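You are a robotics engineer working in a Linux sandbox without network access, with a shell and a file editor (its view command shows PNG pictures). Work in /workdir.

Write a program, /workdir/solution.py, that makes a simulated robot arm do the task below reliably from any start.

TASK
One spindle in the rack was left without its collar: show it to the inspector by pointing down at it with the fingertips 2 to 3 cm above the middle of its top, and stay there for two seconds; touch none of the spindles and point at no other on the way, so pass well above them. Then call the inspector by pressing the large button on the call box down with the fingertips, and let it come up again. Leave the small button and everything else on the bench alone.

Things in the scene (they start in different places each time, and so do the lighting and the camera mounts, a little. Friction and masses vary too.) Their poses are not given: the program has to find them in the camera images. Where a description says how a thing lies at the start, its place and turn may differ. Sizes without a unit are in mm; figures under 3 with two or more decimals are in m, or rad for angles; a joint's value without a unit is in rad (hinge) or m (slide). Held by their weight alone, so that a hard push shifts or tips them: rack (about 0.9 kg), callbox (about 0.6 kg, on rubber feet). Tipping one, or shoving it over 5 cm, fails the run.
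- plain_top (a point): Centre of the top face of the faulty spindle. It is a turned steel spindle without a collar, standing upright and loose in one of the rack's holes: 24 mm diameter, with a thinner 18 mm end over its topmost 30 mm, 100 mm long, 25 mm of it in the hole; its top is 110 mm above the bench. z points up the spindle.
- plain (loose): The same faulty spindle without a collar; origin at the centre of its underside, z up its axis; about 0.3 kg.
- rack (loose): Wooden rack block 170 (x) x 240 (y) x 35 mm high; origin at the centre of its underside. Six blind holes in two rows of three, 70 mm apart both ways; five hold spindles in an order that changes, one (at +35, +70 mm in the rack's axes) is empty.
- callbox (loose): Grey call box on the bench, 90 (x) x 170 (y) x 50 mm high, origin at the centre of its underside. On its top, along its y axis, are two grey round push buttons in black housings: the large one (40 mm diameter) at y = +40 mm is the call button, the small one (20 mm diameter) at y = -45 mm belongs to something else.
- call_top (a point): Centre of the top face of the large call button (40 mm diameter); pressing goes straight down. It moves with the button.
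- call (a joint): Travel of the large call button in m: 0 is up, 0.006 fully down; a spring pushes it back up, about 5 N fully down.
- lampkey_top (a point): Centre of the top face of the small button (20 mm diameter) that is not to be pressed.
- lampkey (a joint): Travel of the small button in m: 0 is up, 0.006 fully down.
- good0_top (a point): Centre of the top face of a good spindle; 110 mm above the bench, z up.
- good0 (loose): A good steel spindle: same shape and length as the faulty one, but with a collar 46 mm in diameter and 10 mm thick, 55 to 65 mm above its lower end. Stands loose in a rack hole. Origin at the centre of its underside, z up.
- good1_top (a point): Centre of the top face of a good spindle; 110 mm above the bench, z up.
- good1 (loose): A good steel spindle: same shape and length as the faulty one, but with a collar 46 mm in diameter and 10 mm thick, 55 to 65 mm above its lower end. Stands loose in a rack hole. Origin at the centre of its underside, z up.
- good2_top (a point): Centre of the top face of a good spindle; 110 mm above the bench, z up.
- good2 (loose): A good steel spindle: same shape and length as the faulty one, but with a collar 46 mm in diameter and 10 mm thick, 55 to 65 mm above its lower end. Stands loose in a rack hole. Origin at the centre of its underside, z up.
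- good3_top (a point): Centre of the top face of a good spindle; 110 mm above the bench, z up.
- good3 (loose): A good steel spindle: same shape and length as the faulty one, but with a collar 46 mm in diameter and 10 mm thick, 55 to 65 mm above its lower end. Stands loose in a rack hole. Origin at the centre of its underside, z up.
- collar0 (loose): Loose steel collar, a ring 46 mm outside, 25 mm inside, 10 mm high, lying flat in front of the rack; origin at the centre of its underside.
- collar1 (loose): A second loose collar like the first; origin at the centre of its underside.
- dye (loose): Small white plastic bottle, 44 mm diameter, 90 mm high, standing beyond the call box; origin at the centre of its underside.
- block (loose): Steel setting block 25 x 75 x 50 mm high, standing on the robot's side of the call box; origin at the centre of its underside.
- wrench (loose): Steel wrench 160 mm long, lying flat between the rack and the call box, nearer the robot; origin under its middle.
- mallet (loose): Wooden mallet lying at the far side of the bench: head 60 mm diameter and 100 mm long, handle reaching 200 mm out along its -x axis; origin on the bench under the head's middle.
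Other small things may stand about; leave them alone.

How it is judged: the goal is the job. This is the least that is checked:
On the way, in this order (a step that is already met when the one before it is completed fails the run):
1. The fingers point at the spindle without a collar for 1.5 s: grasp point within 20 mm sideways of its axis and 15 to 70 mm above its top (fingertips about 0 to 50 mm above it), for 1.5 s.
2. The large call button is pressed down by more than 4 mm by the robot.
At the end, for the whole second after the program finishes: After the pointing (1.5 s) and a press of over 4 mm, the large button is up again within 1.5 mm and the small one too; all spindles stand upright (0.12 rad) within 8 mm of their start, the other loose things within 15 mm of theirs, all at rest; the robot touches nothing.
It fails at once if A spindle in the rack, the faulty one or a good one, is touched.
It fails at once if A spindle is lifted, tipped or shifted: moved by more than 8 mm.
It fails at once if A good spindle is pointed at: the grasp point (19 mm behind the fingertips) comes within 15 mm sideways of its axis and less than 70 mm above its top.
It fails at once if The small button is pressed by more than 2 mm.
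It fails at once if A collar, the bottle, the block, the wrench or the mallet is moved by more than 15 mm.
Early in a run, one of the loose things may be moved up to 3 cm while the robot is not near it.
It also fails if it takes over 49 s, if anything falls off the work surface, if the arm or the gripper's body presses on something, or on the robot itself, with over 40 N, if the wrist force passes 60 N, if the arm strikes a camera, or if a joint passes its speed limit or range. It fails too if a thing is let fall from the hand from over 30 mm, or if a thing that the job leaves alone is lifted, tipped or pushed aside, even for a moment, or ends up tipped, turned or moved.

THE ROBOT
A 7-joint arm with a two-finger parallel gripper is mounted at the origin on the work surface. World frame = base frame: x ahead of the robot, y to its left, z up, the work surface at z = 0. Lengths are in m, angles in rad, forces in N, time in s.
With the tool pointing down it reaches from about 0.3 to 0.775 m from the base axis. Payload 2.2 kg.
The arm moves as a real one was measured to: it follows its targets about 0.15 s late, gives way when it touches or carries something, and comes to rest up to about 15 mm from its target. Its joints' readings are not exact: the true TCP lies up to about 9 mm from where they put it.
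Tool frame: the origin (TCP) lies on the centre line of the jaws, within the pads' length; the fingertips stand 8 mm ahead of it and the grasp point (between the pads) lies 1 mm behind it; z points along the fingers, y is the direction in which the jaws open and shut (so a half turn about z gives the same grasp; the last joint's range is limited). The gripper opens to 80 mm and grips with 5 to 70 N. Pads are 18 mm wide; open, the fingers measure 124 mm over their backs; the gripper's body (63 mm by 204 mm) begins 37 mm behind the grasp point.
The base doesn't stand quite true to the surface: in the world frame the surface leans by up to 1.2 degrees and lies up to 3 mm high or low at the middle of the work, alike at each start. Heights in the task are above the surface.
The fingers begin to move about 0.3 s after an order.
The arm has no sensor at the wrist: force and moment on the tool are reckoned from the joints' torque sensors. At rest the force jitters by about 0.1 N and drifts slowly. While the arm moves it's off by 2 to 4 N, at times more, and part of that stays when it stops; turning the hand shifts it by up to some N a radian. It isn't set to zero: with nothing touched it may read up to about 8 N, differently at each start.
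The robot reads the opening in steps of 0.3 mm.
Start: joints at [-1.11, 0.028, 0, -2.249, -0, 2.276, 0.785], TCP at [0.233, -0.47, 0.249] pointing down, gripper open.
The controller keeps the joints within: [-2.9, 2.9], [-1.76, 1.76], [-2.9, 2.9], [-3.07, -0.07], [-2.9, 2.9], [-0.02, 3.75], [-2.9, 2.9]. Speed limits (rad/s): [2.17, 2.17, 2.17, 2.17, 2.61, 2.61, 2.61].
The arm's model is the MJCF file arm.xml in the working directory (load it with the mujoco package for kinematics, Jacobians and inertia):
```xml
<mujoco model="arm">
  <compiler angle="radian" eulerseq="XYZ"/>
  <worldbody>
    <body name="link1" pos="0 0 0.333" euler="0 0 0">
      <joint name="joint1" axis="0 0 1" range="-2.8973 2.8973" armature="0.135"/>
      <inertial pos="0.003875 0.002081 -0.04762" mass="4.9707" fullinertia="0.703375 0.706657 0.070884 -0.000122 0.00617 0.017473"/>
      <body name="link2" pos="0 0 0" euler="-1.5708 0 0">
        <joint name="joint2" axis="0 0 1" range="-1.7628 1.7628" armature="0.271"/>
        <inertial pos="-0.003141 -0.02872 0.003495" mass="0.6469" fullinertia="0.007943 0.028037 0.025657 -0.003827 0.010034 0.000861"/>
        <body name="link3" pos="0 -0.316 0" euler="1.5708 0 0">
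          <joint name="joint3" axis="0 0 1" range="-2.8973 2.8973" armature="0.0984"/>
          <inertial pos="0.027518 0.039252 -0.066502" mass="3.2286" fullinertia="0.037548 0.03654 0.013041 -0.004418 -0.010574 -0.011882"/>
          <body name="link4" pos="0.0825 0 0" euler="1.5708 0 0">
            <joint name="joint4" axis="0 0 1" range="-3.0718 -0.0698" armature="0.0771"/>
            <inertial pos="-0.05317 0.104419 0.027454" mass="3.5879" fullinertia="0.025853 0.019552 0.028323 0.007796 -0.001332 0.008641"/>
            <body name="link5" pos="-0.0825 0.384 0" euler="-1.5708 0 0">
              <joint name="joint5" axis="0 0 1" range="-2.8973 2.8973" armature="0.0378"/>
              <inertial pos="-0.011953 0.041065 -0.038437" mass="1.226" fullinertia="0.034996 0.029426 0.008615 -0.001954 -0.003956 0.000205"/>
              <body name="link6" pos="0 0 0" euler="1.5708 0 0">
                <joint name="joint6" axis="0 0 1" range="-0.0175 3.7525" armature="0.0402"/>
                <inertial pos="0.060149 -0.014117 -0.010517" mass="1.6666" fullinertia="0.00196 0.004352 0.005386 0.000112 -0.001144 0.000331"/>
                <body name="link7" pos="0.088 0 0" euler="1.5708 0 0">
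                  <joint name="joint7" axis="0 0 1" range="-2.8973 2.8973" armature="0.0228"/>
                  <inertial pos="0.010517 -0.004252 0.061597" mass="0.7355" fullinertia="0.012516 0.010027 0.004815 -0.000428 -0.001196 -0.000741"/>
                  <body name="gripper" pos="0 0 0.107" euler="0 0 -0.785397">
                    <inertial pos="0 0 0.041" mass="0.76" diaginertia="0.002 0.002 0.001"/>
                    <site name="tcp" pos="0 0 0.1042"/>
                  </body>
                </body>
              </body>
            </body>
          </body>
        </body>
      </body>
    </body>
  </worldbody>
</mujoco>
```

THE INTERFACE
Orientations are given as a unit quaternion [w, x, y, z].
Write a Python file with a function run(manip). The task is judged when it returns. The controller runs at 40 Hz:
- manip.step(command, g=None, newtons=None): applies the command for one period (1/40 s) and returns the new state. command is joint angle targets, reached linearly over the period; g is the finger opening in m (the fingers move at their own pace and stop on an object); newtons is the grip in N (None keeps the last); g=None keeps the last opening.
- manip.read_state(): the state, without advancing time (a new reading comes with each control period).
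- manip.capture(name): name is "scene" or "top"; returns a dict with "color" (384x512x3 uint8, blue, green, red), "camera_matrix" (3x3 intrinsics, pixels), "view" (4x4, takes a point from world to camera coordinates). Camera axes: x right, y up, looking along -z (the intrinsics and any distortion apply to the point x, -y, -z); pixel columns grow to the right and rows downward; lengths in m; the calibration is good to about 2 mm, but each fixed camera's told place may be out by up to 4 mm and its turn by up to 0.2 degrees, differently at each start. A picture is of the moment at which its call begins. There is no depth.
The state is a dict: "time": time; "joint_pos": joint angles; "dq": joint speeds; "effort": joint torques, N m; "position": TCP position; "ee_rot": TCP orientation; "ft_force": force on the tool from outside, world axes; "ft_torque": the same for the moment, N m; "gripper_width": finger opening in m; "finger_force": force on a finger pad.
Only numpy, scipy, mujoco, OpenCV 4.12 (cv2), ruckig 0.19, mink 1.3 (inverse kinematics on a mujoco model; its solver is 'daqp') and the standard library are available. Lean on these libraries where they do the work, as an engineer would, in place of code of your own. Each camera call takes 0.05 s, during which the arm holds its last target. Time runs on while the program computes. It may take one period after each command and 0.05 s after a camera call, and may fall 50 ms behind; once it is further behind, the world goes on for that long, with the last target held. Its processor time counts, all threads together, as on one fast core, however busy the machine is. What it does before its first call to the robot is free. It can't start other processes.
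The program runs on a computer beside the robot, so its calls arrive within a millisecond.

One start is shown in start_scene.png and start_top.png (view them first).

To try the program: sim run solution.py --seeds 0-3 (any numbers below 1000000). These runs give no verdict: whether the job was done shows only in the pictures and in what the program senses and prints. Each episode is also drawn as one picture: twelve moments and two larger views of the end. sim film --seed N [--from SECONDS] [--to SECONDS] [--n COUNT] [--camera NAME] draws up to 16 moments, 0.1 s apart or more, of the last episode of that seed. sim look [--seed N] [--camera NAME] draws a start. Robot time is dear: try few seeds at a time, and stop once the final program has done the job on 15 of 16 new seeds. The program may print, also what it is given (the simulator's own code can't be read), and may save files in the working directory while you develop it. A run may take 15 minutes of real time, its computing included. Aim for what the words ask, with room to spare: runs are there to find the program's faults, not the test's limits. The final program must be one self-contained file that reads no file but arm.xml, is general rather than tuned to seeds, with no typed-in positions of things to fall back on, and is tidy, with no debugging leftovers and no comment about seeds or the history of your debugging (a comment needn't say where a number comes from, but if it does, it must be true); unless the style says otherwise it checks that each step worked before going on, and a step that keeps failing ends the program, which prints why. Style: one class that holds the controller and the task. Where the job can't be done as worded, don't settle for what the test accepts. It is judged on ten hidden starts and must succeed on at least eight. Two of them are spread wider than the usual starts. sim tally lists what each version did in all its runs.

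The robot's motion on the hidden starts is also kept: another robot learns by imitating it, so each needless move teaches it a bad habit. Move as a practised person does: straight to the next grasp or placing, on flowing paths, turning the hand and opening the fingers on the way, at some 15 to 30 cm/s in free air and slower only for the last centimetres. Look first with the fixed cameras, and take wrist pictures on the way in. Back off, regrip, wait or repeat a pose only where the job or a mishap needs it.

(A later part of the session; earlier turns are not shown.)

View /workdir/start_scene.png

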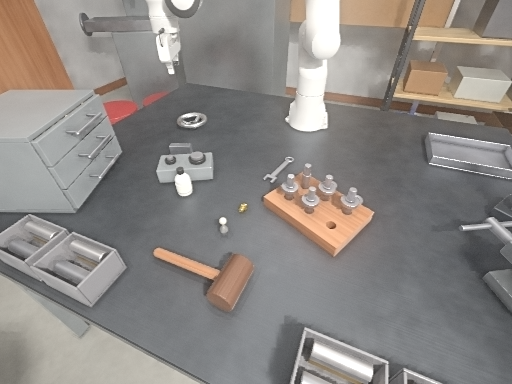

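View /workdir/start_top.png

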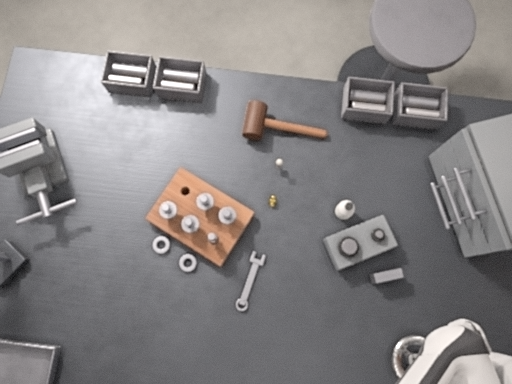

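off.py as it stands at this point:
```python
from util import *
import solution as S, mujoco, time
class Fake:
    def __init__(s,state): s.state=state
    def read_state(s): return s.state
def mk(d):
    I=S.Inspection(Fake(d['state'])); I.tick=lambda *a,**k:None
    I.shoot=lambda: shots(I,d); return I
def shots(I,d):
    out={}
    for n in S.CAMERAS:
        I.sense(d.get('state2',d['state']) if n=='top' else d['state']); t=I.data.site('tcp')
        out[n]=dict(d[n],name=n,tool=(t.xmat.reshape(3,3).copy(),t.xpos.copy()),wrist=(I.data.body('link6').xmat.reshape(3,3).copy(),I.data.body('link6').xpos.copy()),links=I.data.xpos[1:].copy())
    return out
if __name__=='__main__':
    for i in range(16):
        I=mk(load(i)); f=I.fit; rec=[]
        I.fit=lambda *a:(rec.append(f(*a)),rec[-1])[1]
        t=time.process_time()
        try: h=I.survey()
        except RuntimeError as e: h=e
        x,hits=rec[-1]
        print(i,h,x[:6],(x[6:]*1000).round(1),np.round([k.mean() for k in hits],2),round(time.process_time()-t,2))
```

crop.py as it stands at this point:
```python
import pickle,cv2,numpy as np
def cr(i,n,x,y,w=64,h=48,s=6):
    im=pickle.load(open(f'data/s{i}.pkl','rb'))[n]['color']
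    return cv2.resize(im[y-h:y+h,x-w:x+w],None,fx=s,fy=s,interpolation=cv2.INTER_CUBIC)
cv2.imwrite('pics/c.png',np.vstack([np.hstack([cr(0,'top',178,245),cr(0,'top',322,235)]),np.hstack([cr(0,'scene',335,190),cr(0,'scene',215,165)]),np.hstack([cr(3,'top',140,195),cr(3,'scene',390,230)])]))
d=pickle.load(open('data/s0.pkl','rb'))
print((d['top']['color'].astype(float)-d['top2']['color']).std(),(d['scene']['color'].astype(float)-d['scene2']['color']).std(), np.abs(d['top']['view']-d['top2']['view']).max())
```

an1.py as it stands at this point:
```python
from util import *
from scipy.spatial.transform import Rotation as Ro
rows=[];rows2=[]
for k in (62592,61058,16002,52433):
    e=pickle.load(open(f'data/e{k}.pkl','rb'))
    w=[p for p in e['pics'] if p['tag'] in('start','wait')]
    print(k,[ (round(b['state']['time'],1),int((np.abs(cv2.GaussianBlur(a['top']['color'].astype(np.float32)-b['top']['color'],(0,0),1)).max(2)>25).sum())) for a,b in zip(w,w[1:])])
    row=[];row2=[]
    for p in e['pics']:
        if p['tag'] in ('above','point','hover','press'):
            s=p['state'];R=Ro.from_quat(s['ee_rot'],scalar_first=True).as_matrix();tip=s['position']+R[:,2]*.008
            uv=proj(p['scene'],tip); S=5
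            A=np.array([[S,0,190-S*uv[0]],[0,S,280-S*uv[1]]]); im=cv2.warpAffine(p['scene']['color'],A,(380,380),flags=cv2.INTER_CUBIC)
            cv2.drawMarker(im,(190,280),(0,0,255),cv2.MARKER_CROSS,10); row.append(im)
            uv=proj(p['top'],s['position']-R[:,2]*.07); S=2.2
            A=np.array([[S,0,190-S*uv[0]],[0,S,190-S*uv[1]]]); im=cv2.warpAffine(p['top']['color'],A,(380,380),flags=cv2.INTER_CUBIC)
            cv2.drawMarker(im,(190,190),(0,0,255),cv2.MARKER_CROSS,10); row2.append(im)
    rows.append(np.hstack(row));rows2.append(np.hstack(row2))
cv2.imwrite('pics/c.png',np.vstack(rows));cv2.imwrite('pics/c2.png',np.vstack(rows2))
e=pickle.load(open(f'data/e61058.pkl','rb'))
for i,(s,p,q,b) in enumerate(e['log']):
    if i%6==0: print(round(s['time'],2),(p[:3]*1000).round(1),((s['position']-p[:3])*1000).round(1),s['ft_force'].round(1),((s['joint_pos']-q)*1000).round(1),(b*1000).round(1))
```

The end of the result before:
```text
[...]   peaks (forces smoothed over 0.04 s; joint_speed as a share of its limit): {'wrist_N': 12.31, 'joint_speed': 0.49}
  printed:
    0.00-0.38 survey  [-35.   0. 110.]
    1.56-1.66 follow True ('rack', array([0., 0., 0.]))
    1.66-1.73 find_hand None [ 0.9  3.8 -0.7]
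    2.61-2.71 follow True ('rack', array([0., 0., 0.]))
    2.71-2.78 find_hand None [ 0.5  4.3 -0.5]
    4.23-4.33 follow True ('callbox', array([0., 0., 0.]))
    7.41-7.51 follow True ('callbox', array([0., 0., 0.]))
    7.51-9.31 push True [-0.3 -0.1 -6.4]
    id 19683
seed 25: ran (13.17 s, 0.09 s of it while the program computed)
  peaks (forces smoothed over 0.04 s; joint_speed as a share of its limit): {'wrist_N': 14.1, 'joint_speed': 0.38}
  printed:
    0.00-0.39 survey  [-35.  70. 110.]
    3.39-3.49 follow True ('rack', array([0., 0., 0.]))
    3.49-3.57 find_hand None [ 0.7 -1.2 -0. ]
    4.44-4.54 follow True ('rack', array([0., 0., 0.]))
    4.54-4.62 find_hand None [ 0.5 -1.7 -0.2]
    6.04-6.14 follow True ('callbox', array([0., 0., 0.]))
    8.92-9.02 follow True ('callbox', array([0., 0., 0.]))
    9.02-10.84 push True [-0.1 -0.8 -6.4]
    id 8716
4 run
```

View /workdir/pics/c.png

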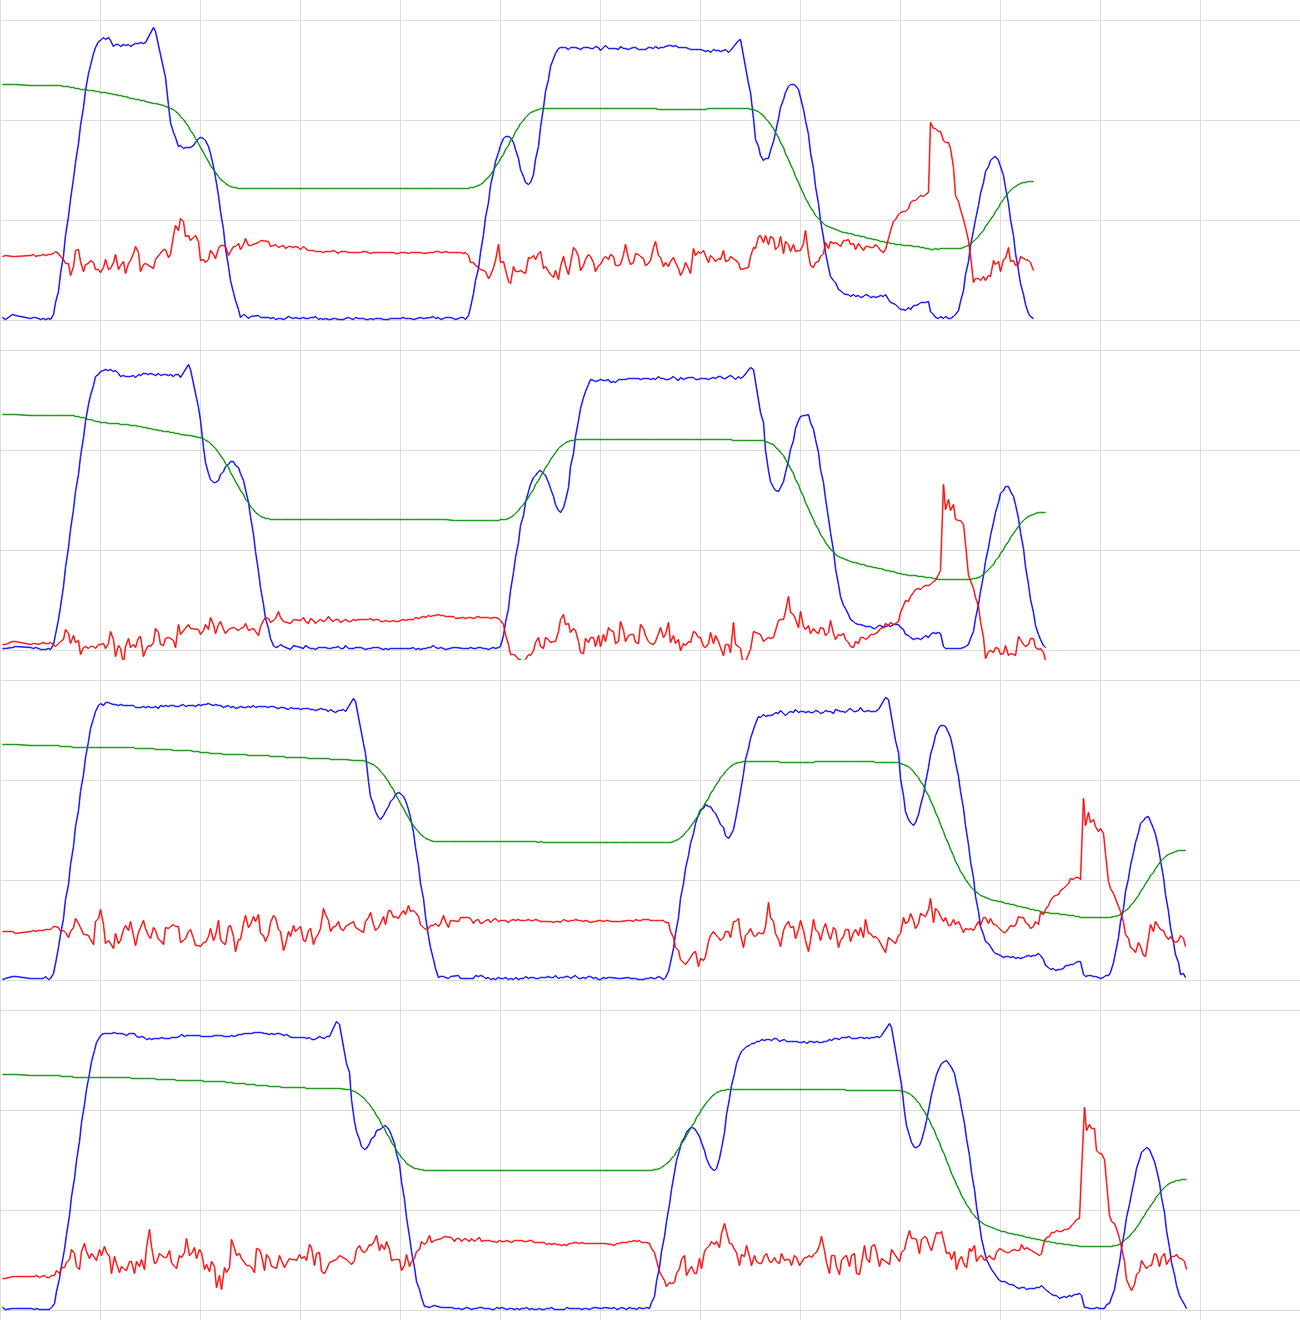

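```bash
cd /workdir; cat > dist.py <<'E'
from off import *
import glob
for f in sorted(glob.glob('data/[nre]*.pkl')):
    e=pickle.load(open(f,'rb'));I=mk(e['pics'][0]);I.survey();a,ca=I.texture(shots(I,e['pics'][0])['top']);o=[]
    for p in e['pics'][1:][-4:]:
        b,cb=I.texture(shots(I,p)['top']);m=cv2.erode(ca*cb,np.ones((41,41)));m[:,:90]=0;m[:,420:]=0
        d=cv2.blur(abs(a-b),(9,9))*m;o.append((round(float(d.max()),2),cv2.minMaxLoc(d)[3]))
    print(f,o)
E
python dist.py
cat > stale.txt <<'E'

_sv=Inspection.survey
def _stale(self):
    r=_sv(self); a=self.poses['rack'][0]*1000
    self.poses['rack']=self.poses['rack']+[.03*np.cos(a),.03*np.sin(a),0]
    f=self.follow; n=[0]
    def g(name,shots):
        ok=f(name,shots)
        if name=='callbox' and not n[0]:
            n[0]=1; self.poses[name]=self.poses[name]+[.03*np.sin(a),-.03*np.cos(a),0]
        return ok
    self.follow=g
    return r
Inspection.survey=_stale
E
cat solution.py stale.txt wrap.txt > dbg2.py; sim run dbg2.py --seeds 26-27
```

```text
data/e16002.pkl [(0.76, (286, 383)), (0.82, (217, 354)), (0.84, (218, 353)), (0.97, (217, 370))]
data/e52433.pkl [(0.8, (271, 383)), (0.46, (218, 326)), (0.41, (383, 105)), (0.38, (219, 325))]
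data/e61058.pkl [(0.65, (367, 343)), (0.6, (231, 124)), (0.69, (229, 124)), (0.5, (115, 372))]
data/e62592.pkl [(0.43, (226, 228)), (0.32, (342, 47)), (0.69, (205, 383)), (0.32, (419, 184))]
data/n19683.pkl [(0.32, (351, 42)), (0.34, (276, 138)), (0.33, (345, 53)), (0.36, (337, 52))]
data/n37648.pkl [(0.81, (246, 383)), (0.37, (228, 371)), (0.37, (228, 375)), (0.37, (413, 120))]
data/n48256.pkl [(0.84, (268, 372)), (0.56, (101, 383)), (0.6, (101, 383)), (0.92, (199, 378))]
data/n8716.pkl [(0.3, (91, 108)), (0.29, (131, 107)), (0.29, (115, 111)), (0.3, (133, 106))]
data/r17914.pkl [(0.51, (307, 231)), (0.59, (243, 383)), (0.57, (243, 382)), (0.62, (122, 87))]
data/r29793.pkl [(0.73, (99, 95)), (0.48, (241, 382)), (0.48, (241, 382)), (0.51, (255, 123))]
data/r30275.pkl [(0.55, (259, 124)), (0.55, (97, 378)), (0.54, (97, 378)), (0.52, (97, 379))]
data/r35423.pkl [(0.52, (190, 65)), (0.58, (193, 99)), (0.56, (172, 64)), (0.36, (226, 120))]
data/r40412.pkl [(0.47, (419, 182)), (0.58, (418, 170)), (0.45, (414, 170)), (0.49, (316, 253))]
data/r81444.pkl [(0.72, (259, 370)), (0.55, (238, 327)), (0.56, (240, 339)), (0.57, (240, 339))]
data/r86217.pkl [(0.36, (260, 123)), (0.4, (259, 123)), (0.38, (259, 123)), (0.44, (335, 71))]
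data/r87221.pkl [(0.83, (238, 382)), (0.57, (186, 191)), (0.55, (187, 190)), (0.47, (279, 350))]
data/r89980.pkl [(0.88, (267, 383)), (0.83, (268, 382)), (0.82, (268, 383)), (0.63, (380, 76))]
seed 26: ran (12.58 s, 0.08 s of it while the program computed)
  peaks (forces smoothed over 0.04 s; joint_speed as a share of its limit): {'wrist_N': 11.89, 'joint_speed': 0.32}
  printed:
    0.00-0.38 survey  [-35.   0. 110.]
    3.26-3.36 follow True ('rack', array([28.6, -9.2,  0. ]))
    3.36-3.43 find_hand None [-2.1 -0.1  0.4]
    4.31-4.41 follow True ('rack', array([0., 0., 0.]))
    4.41-4.48 find_hand None [-1.7  1.6  0.1]
    5.91-6.01 follow True ('callbox', array([0., 0., 0.]))
    8.33-8.43 follow True ('callbox', array([ -9.2, -28.6,   0. ]))
    8.43-10.26 push True [-0.3 -0.1 -5.6]
    id 53652
seed 27: ran (12.97 s, 0.07 s of it while the program computed)
  peaks (forces smoothed over 0.04 s; joint_speed as a share of its limit): {'wrist_N': 14.55, 'joint_speed': 0.36}
  printed:
    0.00-0.38 survey  [-35.  70. 110.]
    2.20-2.30 follow True ('rack', array([-20.2,  22.2,   0. ]))
    2.30-2.38 find_hand None [1.8 0.4 0.2]
    4.20-4.30 follow True ('rack', array([0., 0., 0.]))
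    4.30-4.38 find_hand None [1.5 0.5 0.6]
    5.80-5.90 follow True ('callbox', array([0., 0., 0.]))
    8.50-8.60 follow True ('callbox', array([22.2, 20.2,  0. ]))
    8.60-10.62 push True [ 0.  -0.1 -5.2]
    id 31110
seed 26 drawn, picture: /workdir/pics/film_46_26.png
seed 27 drawn, picture: /workdir/pics/film_46_27.png
2 run
```

```bash
cd /workdir; awk 'length>120' solution.py; python -m pyflakes solution.py 2>/dev/null; sed -n '/---- The task/,$p' solution.py; sim run solution.py --seeds 100-107
```

```text
    # ---- The task ----

    def target(self, name, point):
        """Where the joints must put the fingertips for them to be at a point of a thing."""
        return self.on(self.poses[name], point) - self.hand_error

    def approach(self, goal, heading, level, start=0.0):
        """Cross at the passing level and curve down to a goal. Returns as the arm begins to slow."""
        reach = np.linalg.norm(goal[:2])
        lean = LEAN_RATE * max(reach - UPRIGHT_REACH, 0) * np.array([goal[1], -goal[0]]) / reach
        arrival = self.stroke(np.r_[goal[:2], level], start=start, attitude=np.r_[lean, heading])
        self.stroke(goal, start=arrival - 0.5)
        self.run_until(arrival - 0.6)

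    def showing_heading(self, goal):
        """A heading that shows the body's side to the scene camera and keeps the last joint in range."""
        x, y, _ = self.viewpoint - goal
        sight, least = np.arctan2(y, x), np.arctan2(goal[1], goal[0]) - 0.25
        return sight - SHOW_ANGLE if sight - SHOW_ANGLE > least else max(sight + SHOW_ANGLE, least)

    def look_at_rack(self):
        shots = self.shoot()
        seen = self.follow("rack", shots)
        self.find_hand(shots)
        return seen

    def point_at(self, spindle, level):
        spot = spindle + POINT_GAP * UP
        goal = self.target("rack", spot)
        self.approach(goal, self.showing_heading(goal), level)
        self.look_at_rack()
        for _ in range(TRIES):
            self.stroke(self.target("rack", spot), NUDGE_SPEED)
            self.settle(0.002)
            since = self.clock
            if self.state["gripper_width"] > 0.004:
                raise RuntimeError("the fingers do not shut")
            if self.look_at_rack() and np.abs(self.target("rack", spot) - self.tips()).max() < 0.003:
                self.run_until(since + POINT_TIME - 0.5)
                self.follow("callbox", self.shoot())
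                self.run_until(since + POINT_TIME)
                return
        raise RuntimeError("the cameras do not confirm that the fingertips are above the plain spindle")

    def push(self):
        """Go on down, slowly, to the button's stop. Returns whether its spring and its stop were felt."""
        top = self.target("callbox", CALL_TOP)
        end = self.stroke(top - (CALL_TRAVEL + 0.016) * UP, PRESS_SPEED, start=self.path_end() - 0.2)
        heights, forces = [], []
        idle, limit, close = self.state["ft_force"][2], BUMP_FORCE, False
        while not forces or forces[-1] - idle < limit:
            if self.clock > end + DELAY:
                return False
            self.tick(trim=not close)
            heights.append(self.tips()[2] - top[2])
            forces.append(self.state["ft_force"][2])
            if not close and heights[-1] < 0.006:
                idle, limit, close = np.median(forces[-8:]), PRESS_FORCE, True
        above_stop = np.array(heights) - heights[-1]
        spring = np.array(forces)[(above_stop > 0.001) & (above_stop < 0.005)] - idle
        return abs(heights[-1] + CALL_TRAVEL) < 0.005 and len(spring) > 0 and spring.mean() > 1.0

    def release(self):
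        """Lift straight off the button, leaving it free to come up."""
        self.halt()
        self.stroke(self.target("callbox", CALL_TOP + LEAVE_GAP * UP), start=self.clock + 0.1)
        clear = self.target("callbox", CALL_TOP + PRESS_GAP * UP)[2]
        while self.tips()[2] < clear and self.clock < self.path_end():
            self.tick(trim=False)
        self.settle(0.01)

    def press(self, level):
        spot = CALL_TOP + PRESS_GAP * UP
        goal = self.target("callbox", spot)
        risen = self.stroke(np.r_[self.goal[:2], level])
        # With its long axis towards the robot's base, the gripper's body stays clear of the rack.
        self.approach(goal, np.arctan2(goal[1], goal[0]), level, start=risen - 0.45)
        for _ in range(TRIES):
            seen = self.follow("callbox", self.shoot())
            if seen:
                self.stroke(self.target("callbox", spot), NUDGE_SPEED)
                pressed = self.push()
                self.release()
                if pressed:
                    return
        raise RuntimeError("the call button was not felt to go down" if seen else "the call box is not seen")

    def run(self):
        try:
            spindle = self.survey()
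            level = self.target("rack", spindle)[2] + PASS_GAP
            self.point_at(spindle, level)
            self.press(level)
        except RuntimeError as failure:
            print(f"Stopped: {failure}.")
            self.run_until(self.path_end() + DELAY)


def run(manip):
    Inspection(manip).run()
seed 100: ran (12.85 s, 0.1 s of it while the program computed)
  peaks (forces smoothed over 0.04 s; joint_speed as a share of its limit): {'wrist_N': 11.2, 'joint_speed': 0.31}
seed 101: ran (11.63 s, 0.08 s of it while the program computed)
  peaks (forces smoothed over 0.04 s; joint_speed as a share of its limit): {'wrist_N': 9.77, 'joint_speed': 0.34}
seed 102: ran (12.06 s, 0.08 s of it while the program computed)
  peaks (forces smoothed over 0.04 s; joint_speed as a share of its limit): {'wrist_N': 12.48, 'joint_speed': 0.29}
seed 103: ran (11.99 s, 0.09 s of it while the program computed)
  peaks (forces smoothed over 0.04 s; joint_speed as a share of its limit): {'wrist_N': 10.67, 'joint_speed': 0.43}
seed 104: ran (12.34 s, 0.09 s of it while the program computed)
  peaks (forces smoothed over 0.04 s; joint_speed as a share of its limit): {'wrist_N': 10.55, 'joint_speed': 0.3}
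seed 105: ran (13.72 s, 0.07 s of it while the program computed)
  peaks (forces smoothed over 0.04 s; joint_speed as a share of its limit): {'wrist_N': 11.19, 'joint_speed': 0.39}
seed 106: ran (11.65 s, 0.07 s of it while the program computed)
  peaks (forces smoothed over 0.04 s; joint_speed as a share of its limit): {'wrist_N': 11.91, 'joint_speed': 0.38}
seed 107: ran (12.16 s, 0.08 s of it while the program computed)
  peaks (forces smoothed over 0.04 s; joint_speed as a share of its limit): {'wrist_N': 10.58, 'joint_speed': 0.31}
seed 100 drawn, picture: /workdir/pics/film_54_100.png
seed 101 drawn, picture: /workdir/pics/film_54_101.png
seed 102 drawn, picture: /workdir/pics/film_54_102.png
seed 103 drawn, picture: /workdir/pics/film_54_103.png
seed 104 drawn, picture: /workdir/pics/film_54_104.png
seed 105 drawn, picture: /workdir/pics/film_54_105.png
seed 106 drawn, picture: /workdir/pics/film_54_106.png
seed 107 drawn, picture: /workdir/pics/film_54_107.png
8 run
```

```bash
cd /workdir; sim run solution.py --seeds 108-115 | grep -v drawn; ls pics | tail -30
```

View /workdir/pics/film_54_105.png

```text
seed 108: ran (12.7 s, 0.07 s of it while the program computed)
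  peaks (forces smoothed over 0.04 s; joint_speed as a share of its limit): {'wrist_N': 12.99, 'joint_speed': 0.34}
seed 109: ran (11.96 s, 0.08 s of it while the program computed)
  peaks (forces smoothed over 0.04 s; joint_speed as a share of its limit): {'wrist_N': 12.49, 'joint_speed': 0.39}
seed 110: ran (11.68 s, 0.08 s of it while the program computed)
  peaks (forces smoothed over 0.04 s; joint_speed as a share of its limit): {'wrist_N': 11.83, 'joint_speed': 0.44}
seed 111: ran (12.81 s, 0.08 s of it while the program computed)
  peaks (forces smoothed over 0.04 s; joint_speed as a share of its limit): {'wrist_N': 10.14, 'joint_speed': 0.39}
seed 112: ran (12.53 s, 0.08 s of it while the program computed)
  peaks (forces smoothed over 0.04 s; joint_speed as a share of its limit): {'wrist_N': 12.94, 'joint_speed': 0.33}
seed 113: ran (12.2 s, 0.1 s of it while the program computed)
  peaks (forces smoothed over 0.04 s; joint_speed as a share of its limit): {'wrist_N': 11.45, 'joint_speed': 0.31}
seed 114: ran (11.47 s, 0.09 s of it while the program computed)
  peaks (forces smoothed over 0.04 s; joint_speed as a share of its limit): {'wrist_N': 12.7, 'joint_speed': 0.33}
seed 115: ran (11.97 s, 0.09 s of it while the program computed)
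  peaks (forces smoothed over 0.04 s; joint_speed as a share of its limit): {'wrist_N': 10.11, 'joint_speed': 0.44}
8 run
film_40_19.png
film_40_20.png
film_40_21.png
film_44_22.png
film_44_23.png
film_44_24.png
film_44_25.png
film_46_26.png
film_46_27.png
film_54_100.png
film_54_101.png
film_54_102.png
film_54_103.png
film_54_104.png
film_54_105.png
film_54_106.png
film_54_107.png
film_62_108.png
film_62_109.png
film_62_110.png
film_62_111.png
film_62_112.png
film_62_113.png
film_62_114.png
film_62_115.png
look_1.png
m_scene0.png
m_scene8.png
m_top0.png
m_top8.png
```

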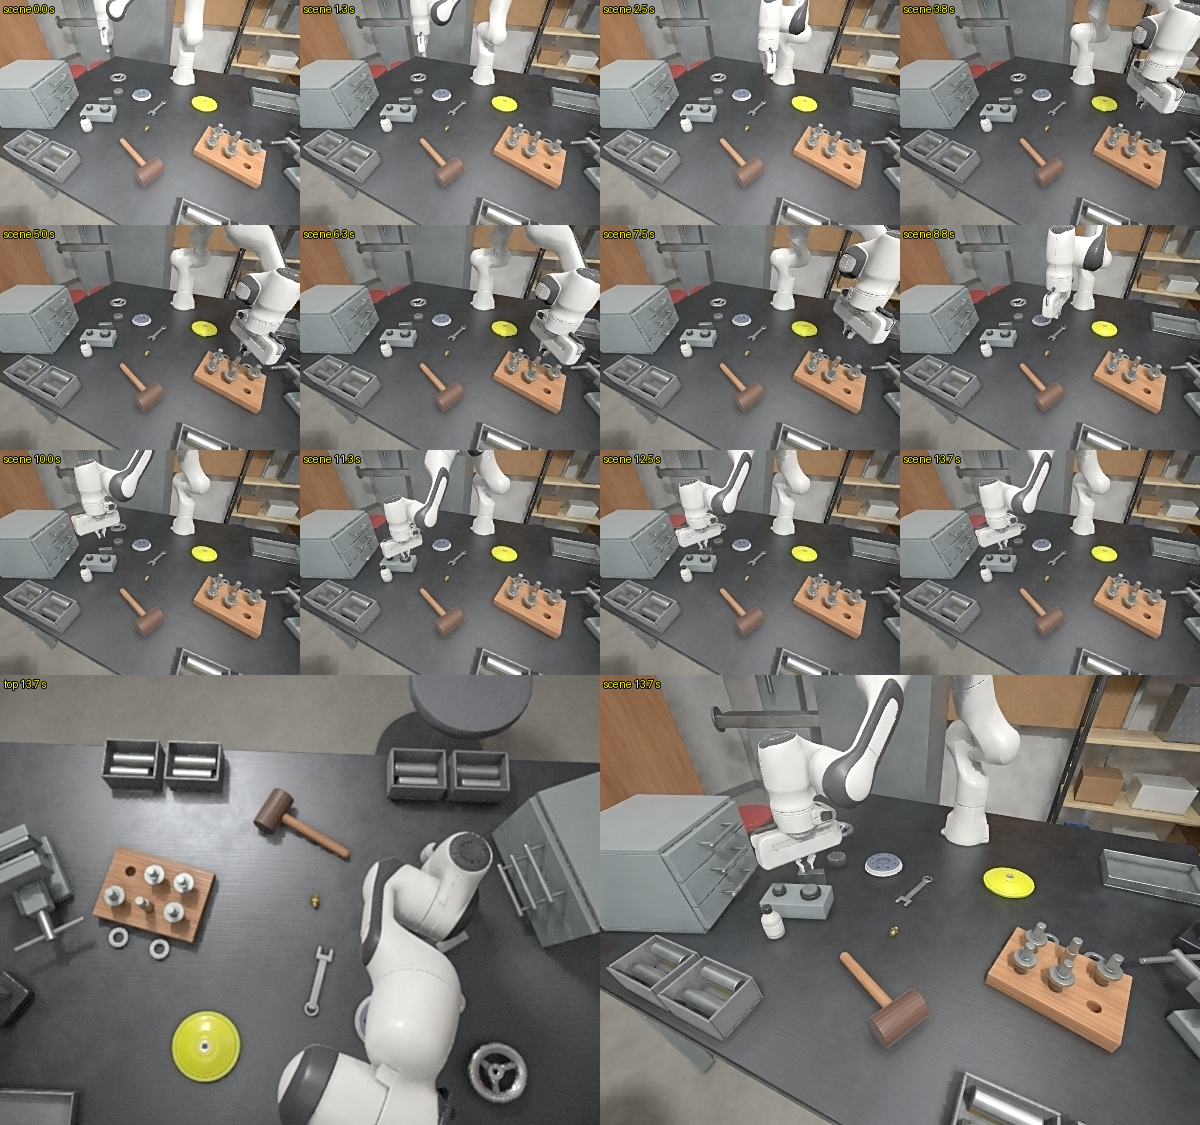

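```bash
cd /workdir; for s in $(seq 100 115); do t=4.9; case $s in 105) t=5.8;; 101|106|110|114|103|109|115) t=4.3;; esac; sim film --seed $s --from $t --to $t --n 1 --camera scene; done | tee films.txt; python - <<'E'
import cv2,re
fs=re.findall(r'/workdir/\S+png',open('/workdir/films.txt').read()); print(cv2.imread(fs[0]).shape)
E
```

```text
picture: /workdir/pics/part_0_100.png
picture: /workdir/pics/part_1_101.png
picture: /workdir/pics/part_2_102.png
picture: /workdir/pics/part_3_103.png
picture: /workdir/pics/part_4_104.png
picture: /workdir/pics/part_5_105.png
picture: /workdir/pics/part_6_106.png
picture: /workdir/pics/part_7_107.png
picture: /workdir/pics/part_8_108.png
picture: /workdir/pics/part_9_109.png
picture: /workdir/pics/part_10_110.png
picture: /workdir/pics/part_11_111.png
picture: /workdir/pics/part_12_112.png
picture: /workdir/pics/part_13_113.png
picture: /workdir/pics/part_14_114.png
picture: /workdir/pics/part_15_115.png
(450, 1200, 3)
```

```bash
cd /workdir; python - <<'E'
import cv2,re,glob,numpy as np
fs=re.findall(r'/workdir/\S+png',open('/workdir/films.txt').read());T=[];E=[]
def rackc(im,y0):
    b,g,r=[im[...,k].astype(float) for k in range(3)];m=((r-b>35)&(r-g>18)).astype(np.uint8);m[:y0]=0;m[:,:90]=0
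    m=cv2.morphologyEx(cv2.morphologyEx(m,cv2.MORPH_CLOSE,np.ones((5,5))),cv2.MORPH_OPEN,np.ones((5,5)));n,l,s,c=cv2.connectedComponentsWithStats(m)
    s[c[:,1]>300,4]=0;return c[1+s[1:,4].argmax()]
for s,f in zip(range(100,116),fs):
    im=cv2.imread(f)[:,:600];x,y=rackc(im,165);S=2.1
    t=cv2.warpAffine(im,np.array([[S,0,190-S*x],[0,S,250-S*y]]),(380,380),flags=cv2.INTER_CUBIC);cv2.putText(t,str(s),(5,20),0,.7,(0,255,255),2);T.append(t)
    e=cv2.imread(glob.glob(f'pics/film_*_{s}.png')[0])[675:,600:][110:360,110:570];E.append(cv2.resize(e,(400,217),interpolation=cv2.INTER_AREA))
cv2.imwrite('pics/c.png',np.vstack([np.hstack(T[i:i+4]) for i in range(0,16,4)]));cv2.imwrite('pics/c2.png',np.vstack([np.hstack(E[i:i+4]) for i in range(0,16,4)]))
E
sim tally
```

View /workdir/pics/c.png

View /workdir/pics/c2.png

```text
version 1, grab.py: 4 runs, on seeds 0-3; peak wrist force 0 N, highest fall 0 mm, largest shift of a thing to be left alone 0 mm
version 2, grab.py: 16 runs, on seeds 0-15; peak wrist force 0 N, highest fall 0 mm, largest shift of a thing to be left alone 0 mm
version 3, exp1.py: 4 runs, on seeds 0-3; peak wrist force 15 N, highest fall 0 mm, largest shift of a thing to be left alone 0 mm
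version 4, dbg.py: 4 runs, on seeds 4-7; peak wrist force 17 N, highest fall 0 mm, largest shift of a thing to be left alone 0 mm
version 5, dbg.py: 6 runs, on seeds 7-12; peak wrist force 16 N, highest fall 0 mm, largest shift of a thing to be left alone 0 mm
version 6, dbg.py: 6 runs, on seeds 16-21; peak wrist force 14 N, highest fall 0 mm, largest shift of a thing to be left alone 0 mm
version 7, dbg.py: 4 runs, on seeds 22-25; peak wrist force 14 N, highest fall 0 mm, largest shift of a thing to be left alone 0 mm
version 8, dbg2.py: 2 runs, on seeds 26-27; peak wrist force 15 N, highest fall 0 mm, largest shift of a thing to be left alone 0 mm
version 9, solution.py as it stands: 16 runs, on seeds 100-115; peak wrist force 13 N, highest fall 0 mm, largest shift of a thing to be left alone 0 mm
```

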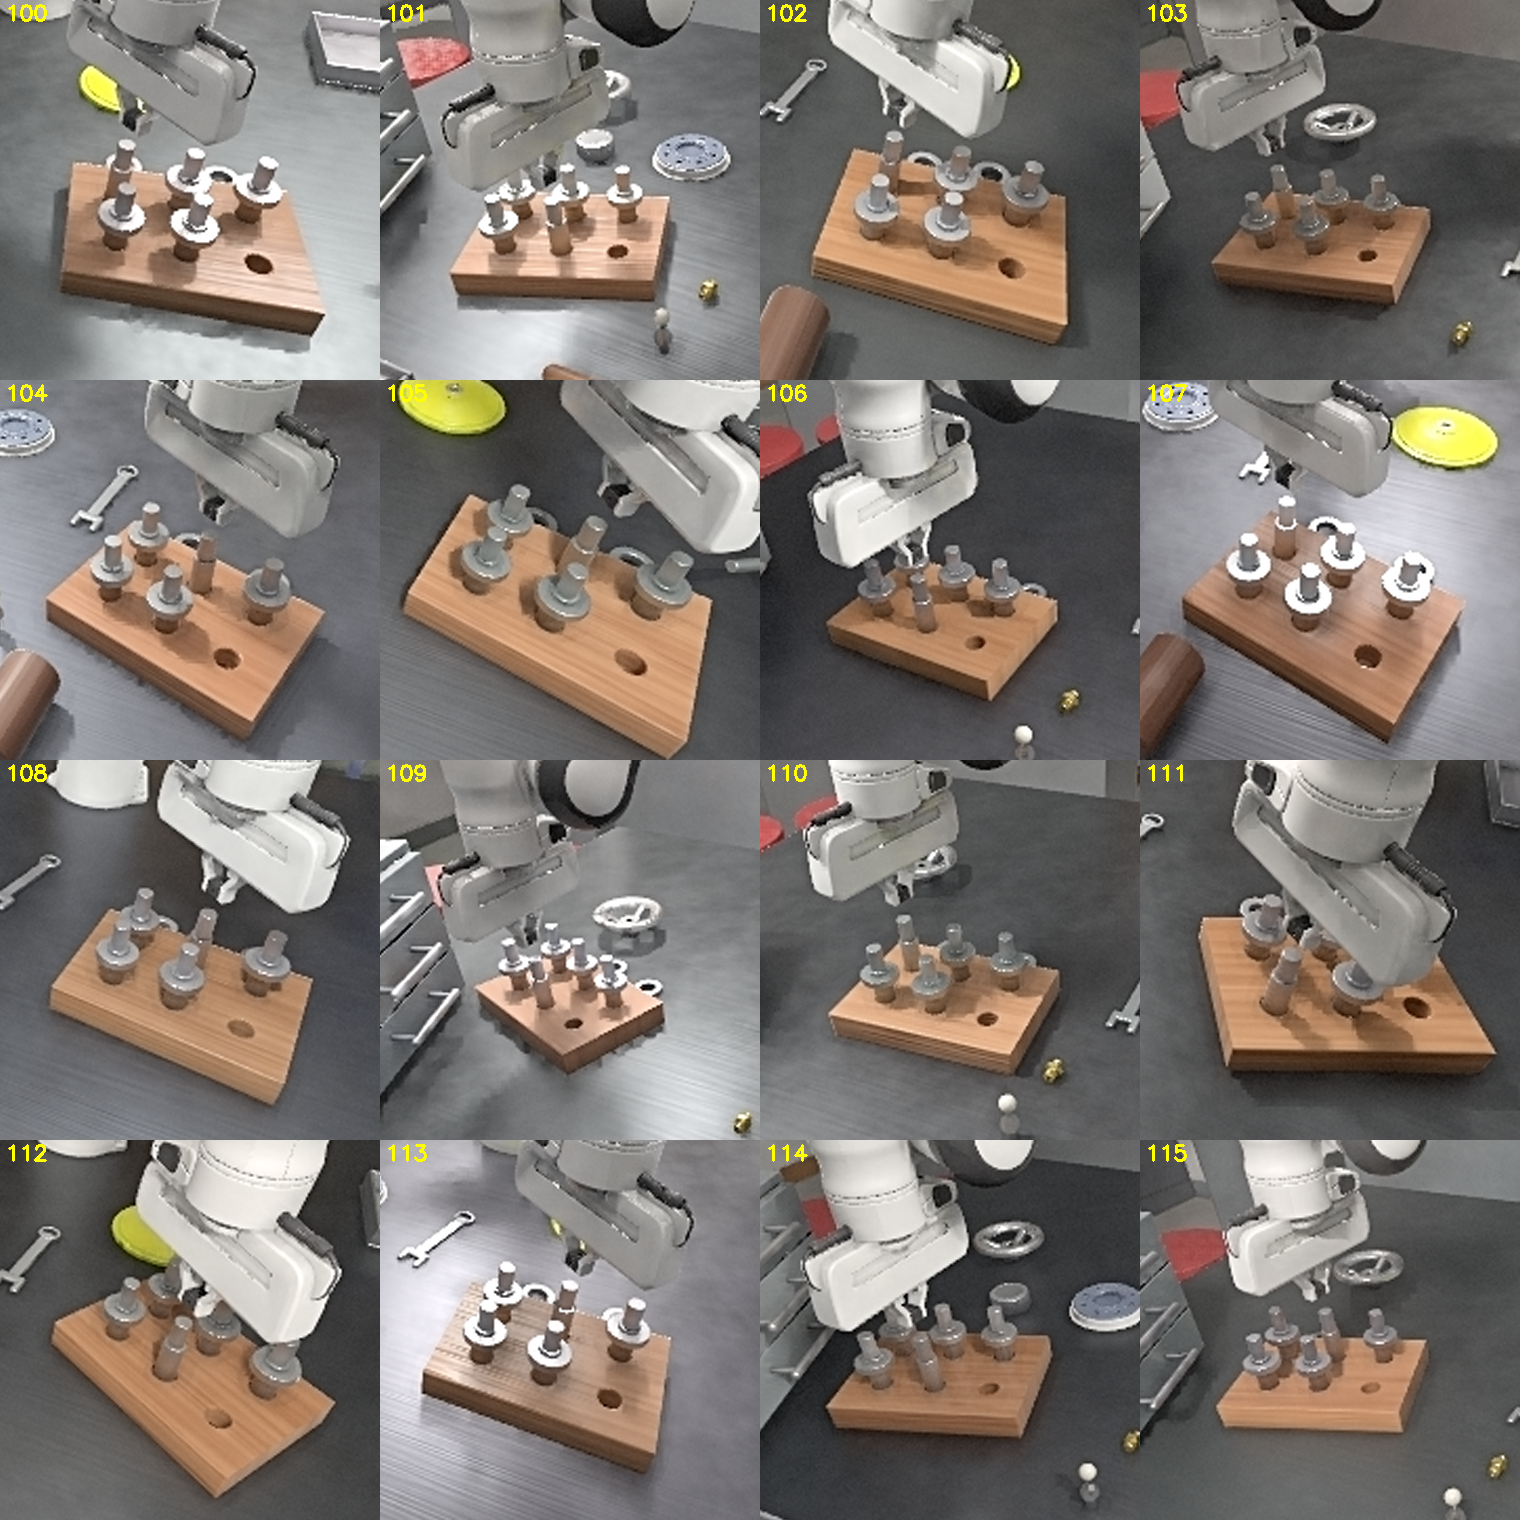

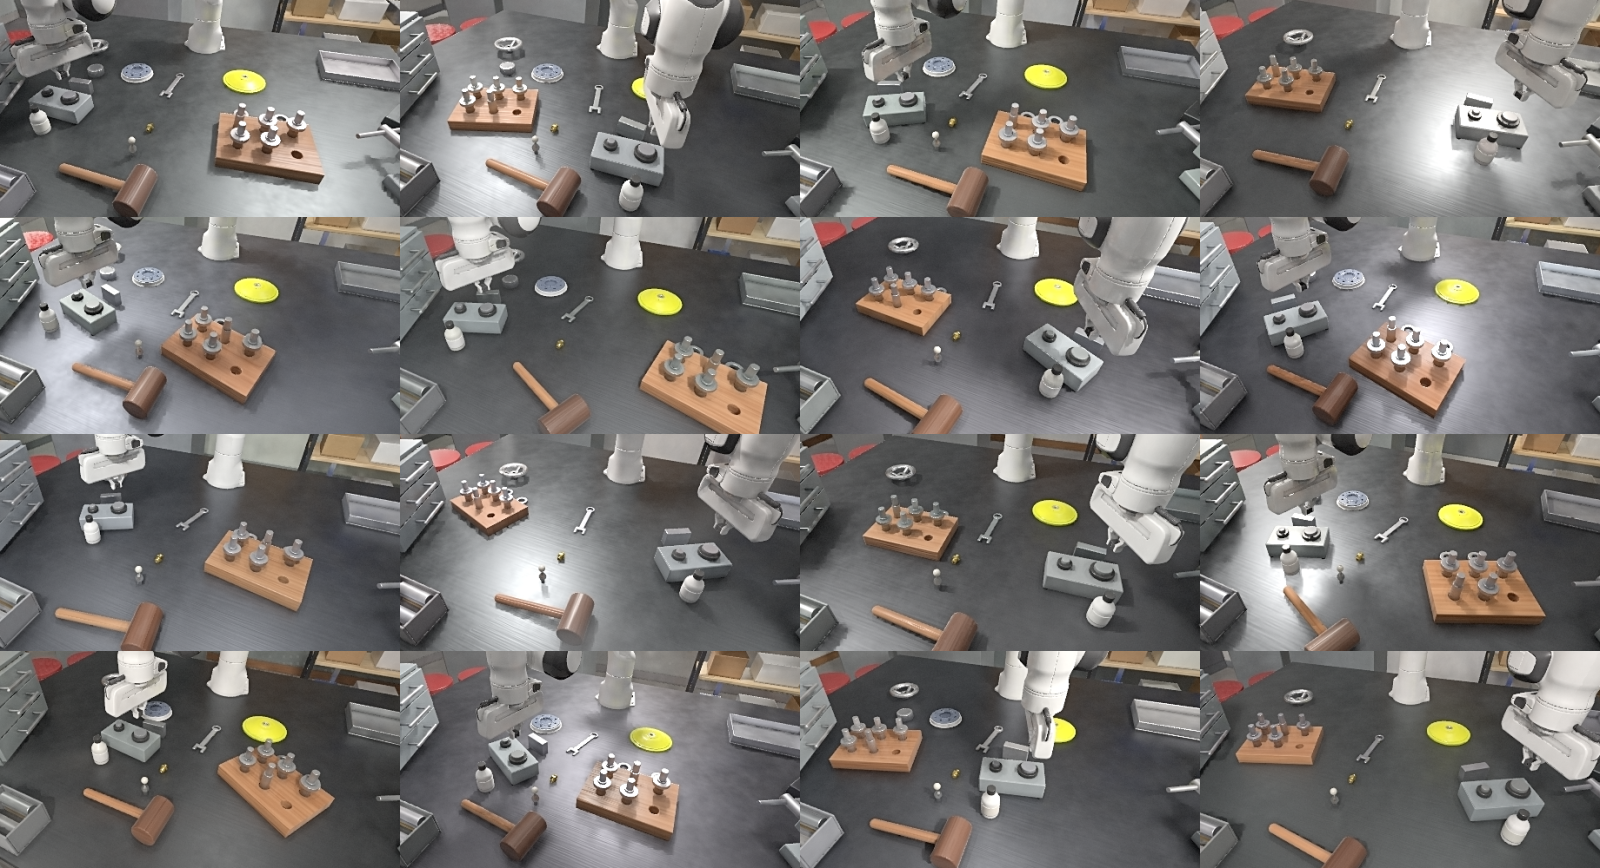

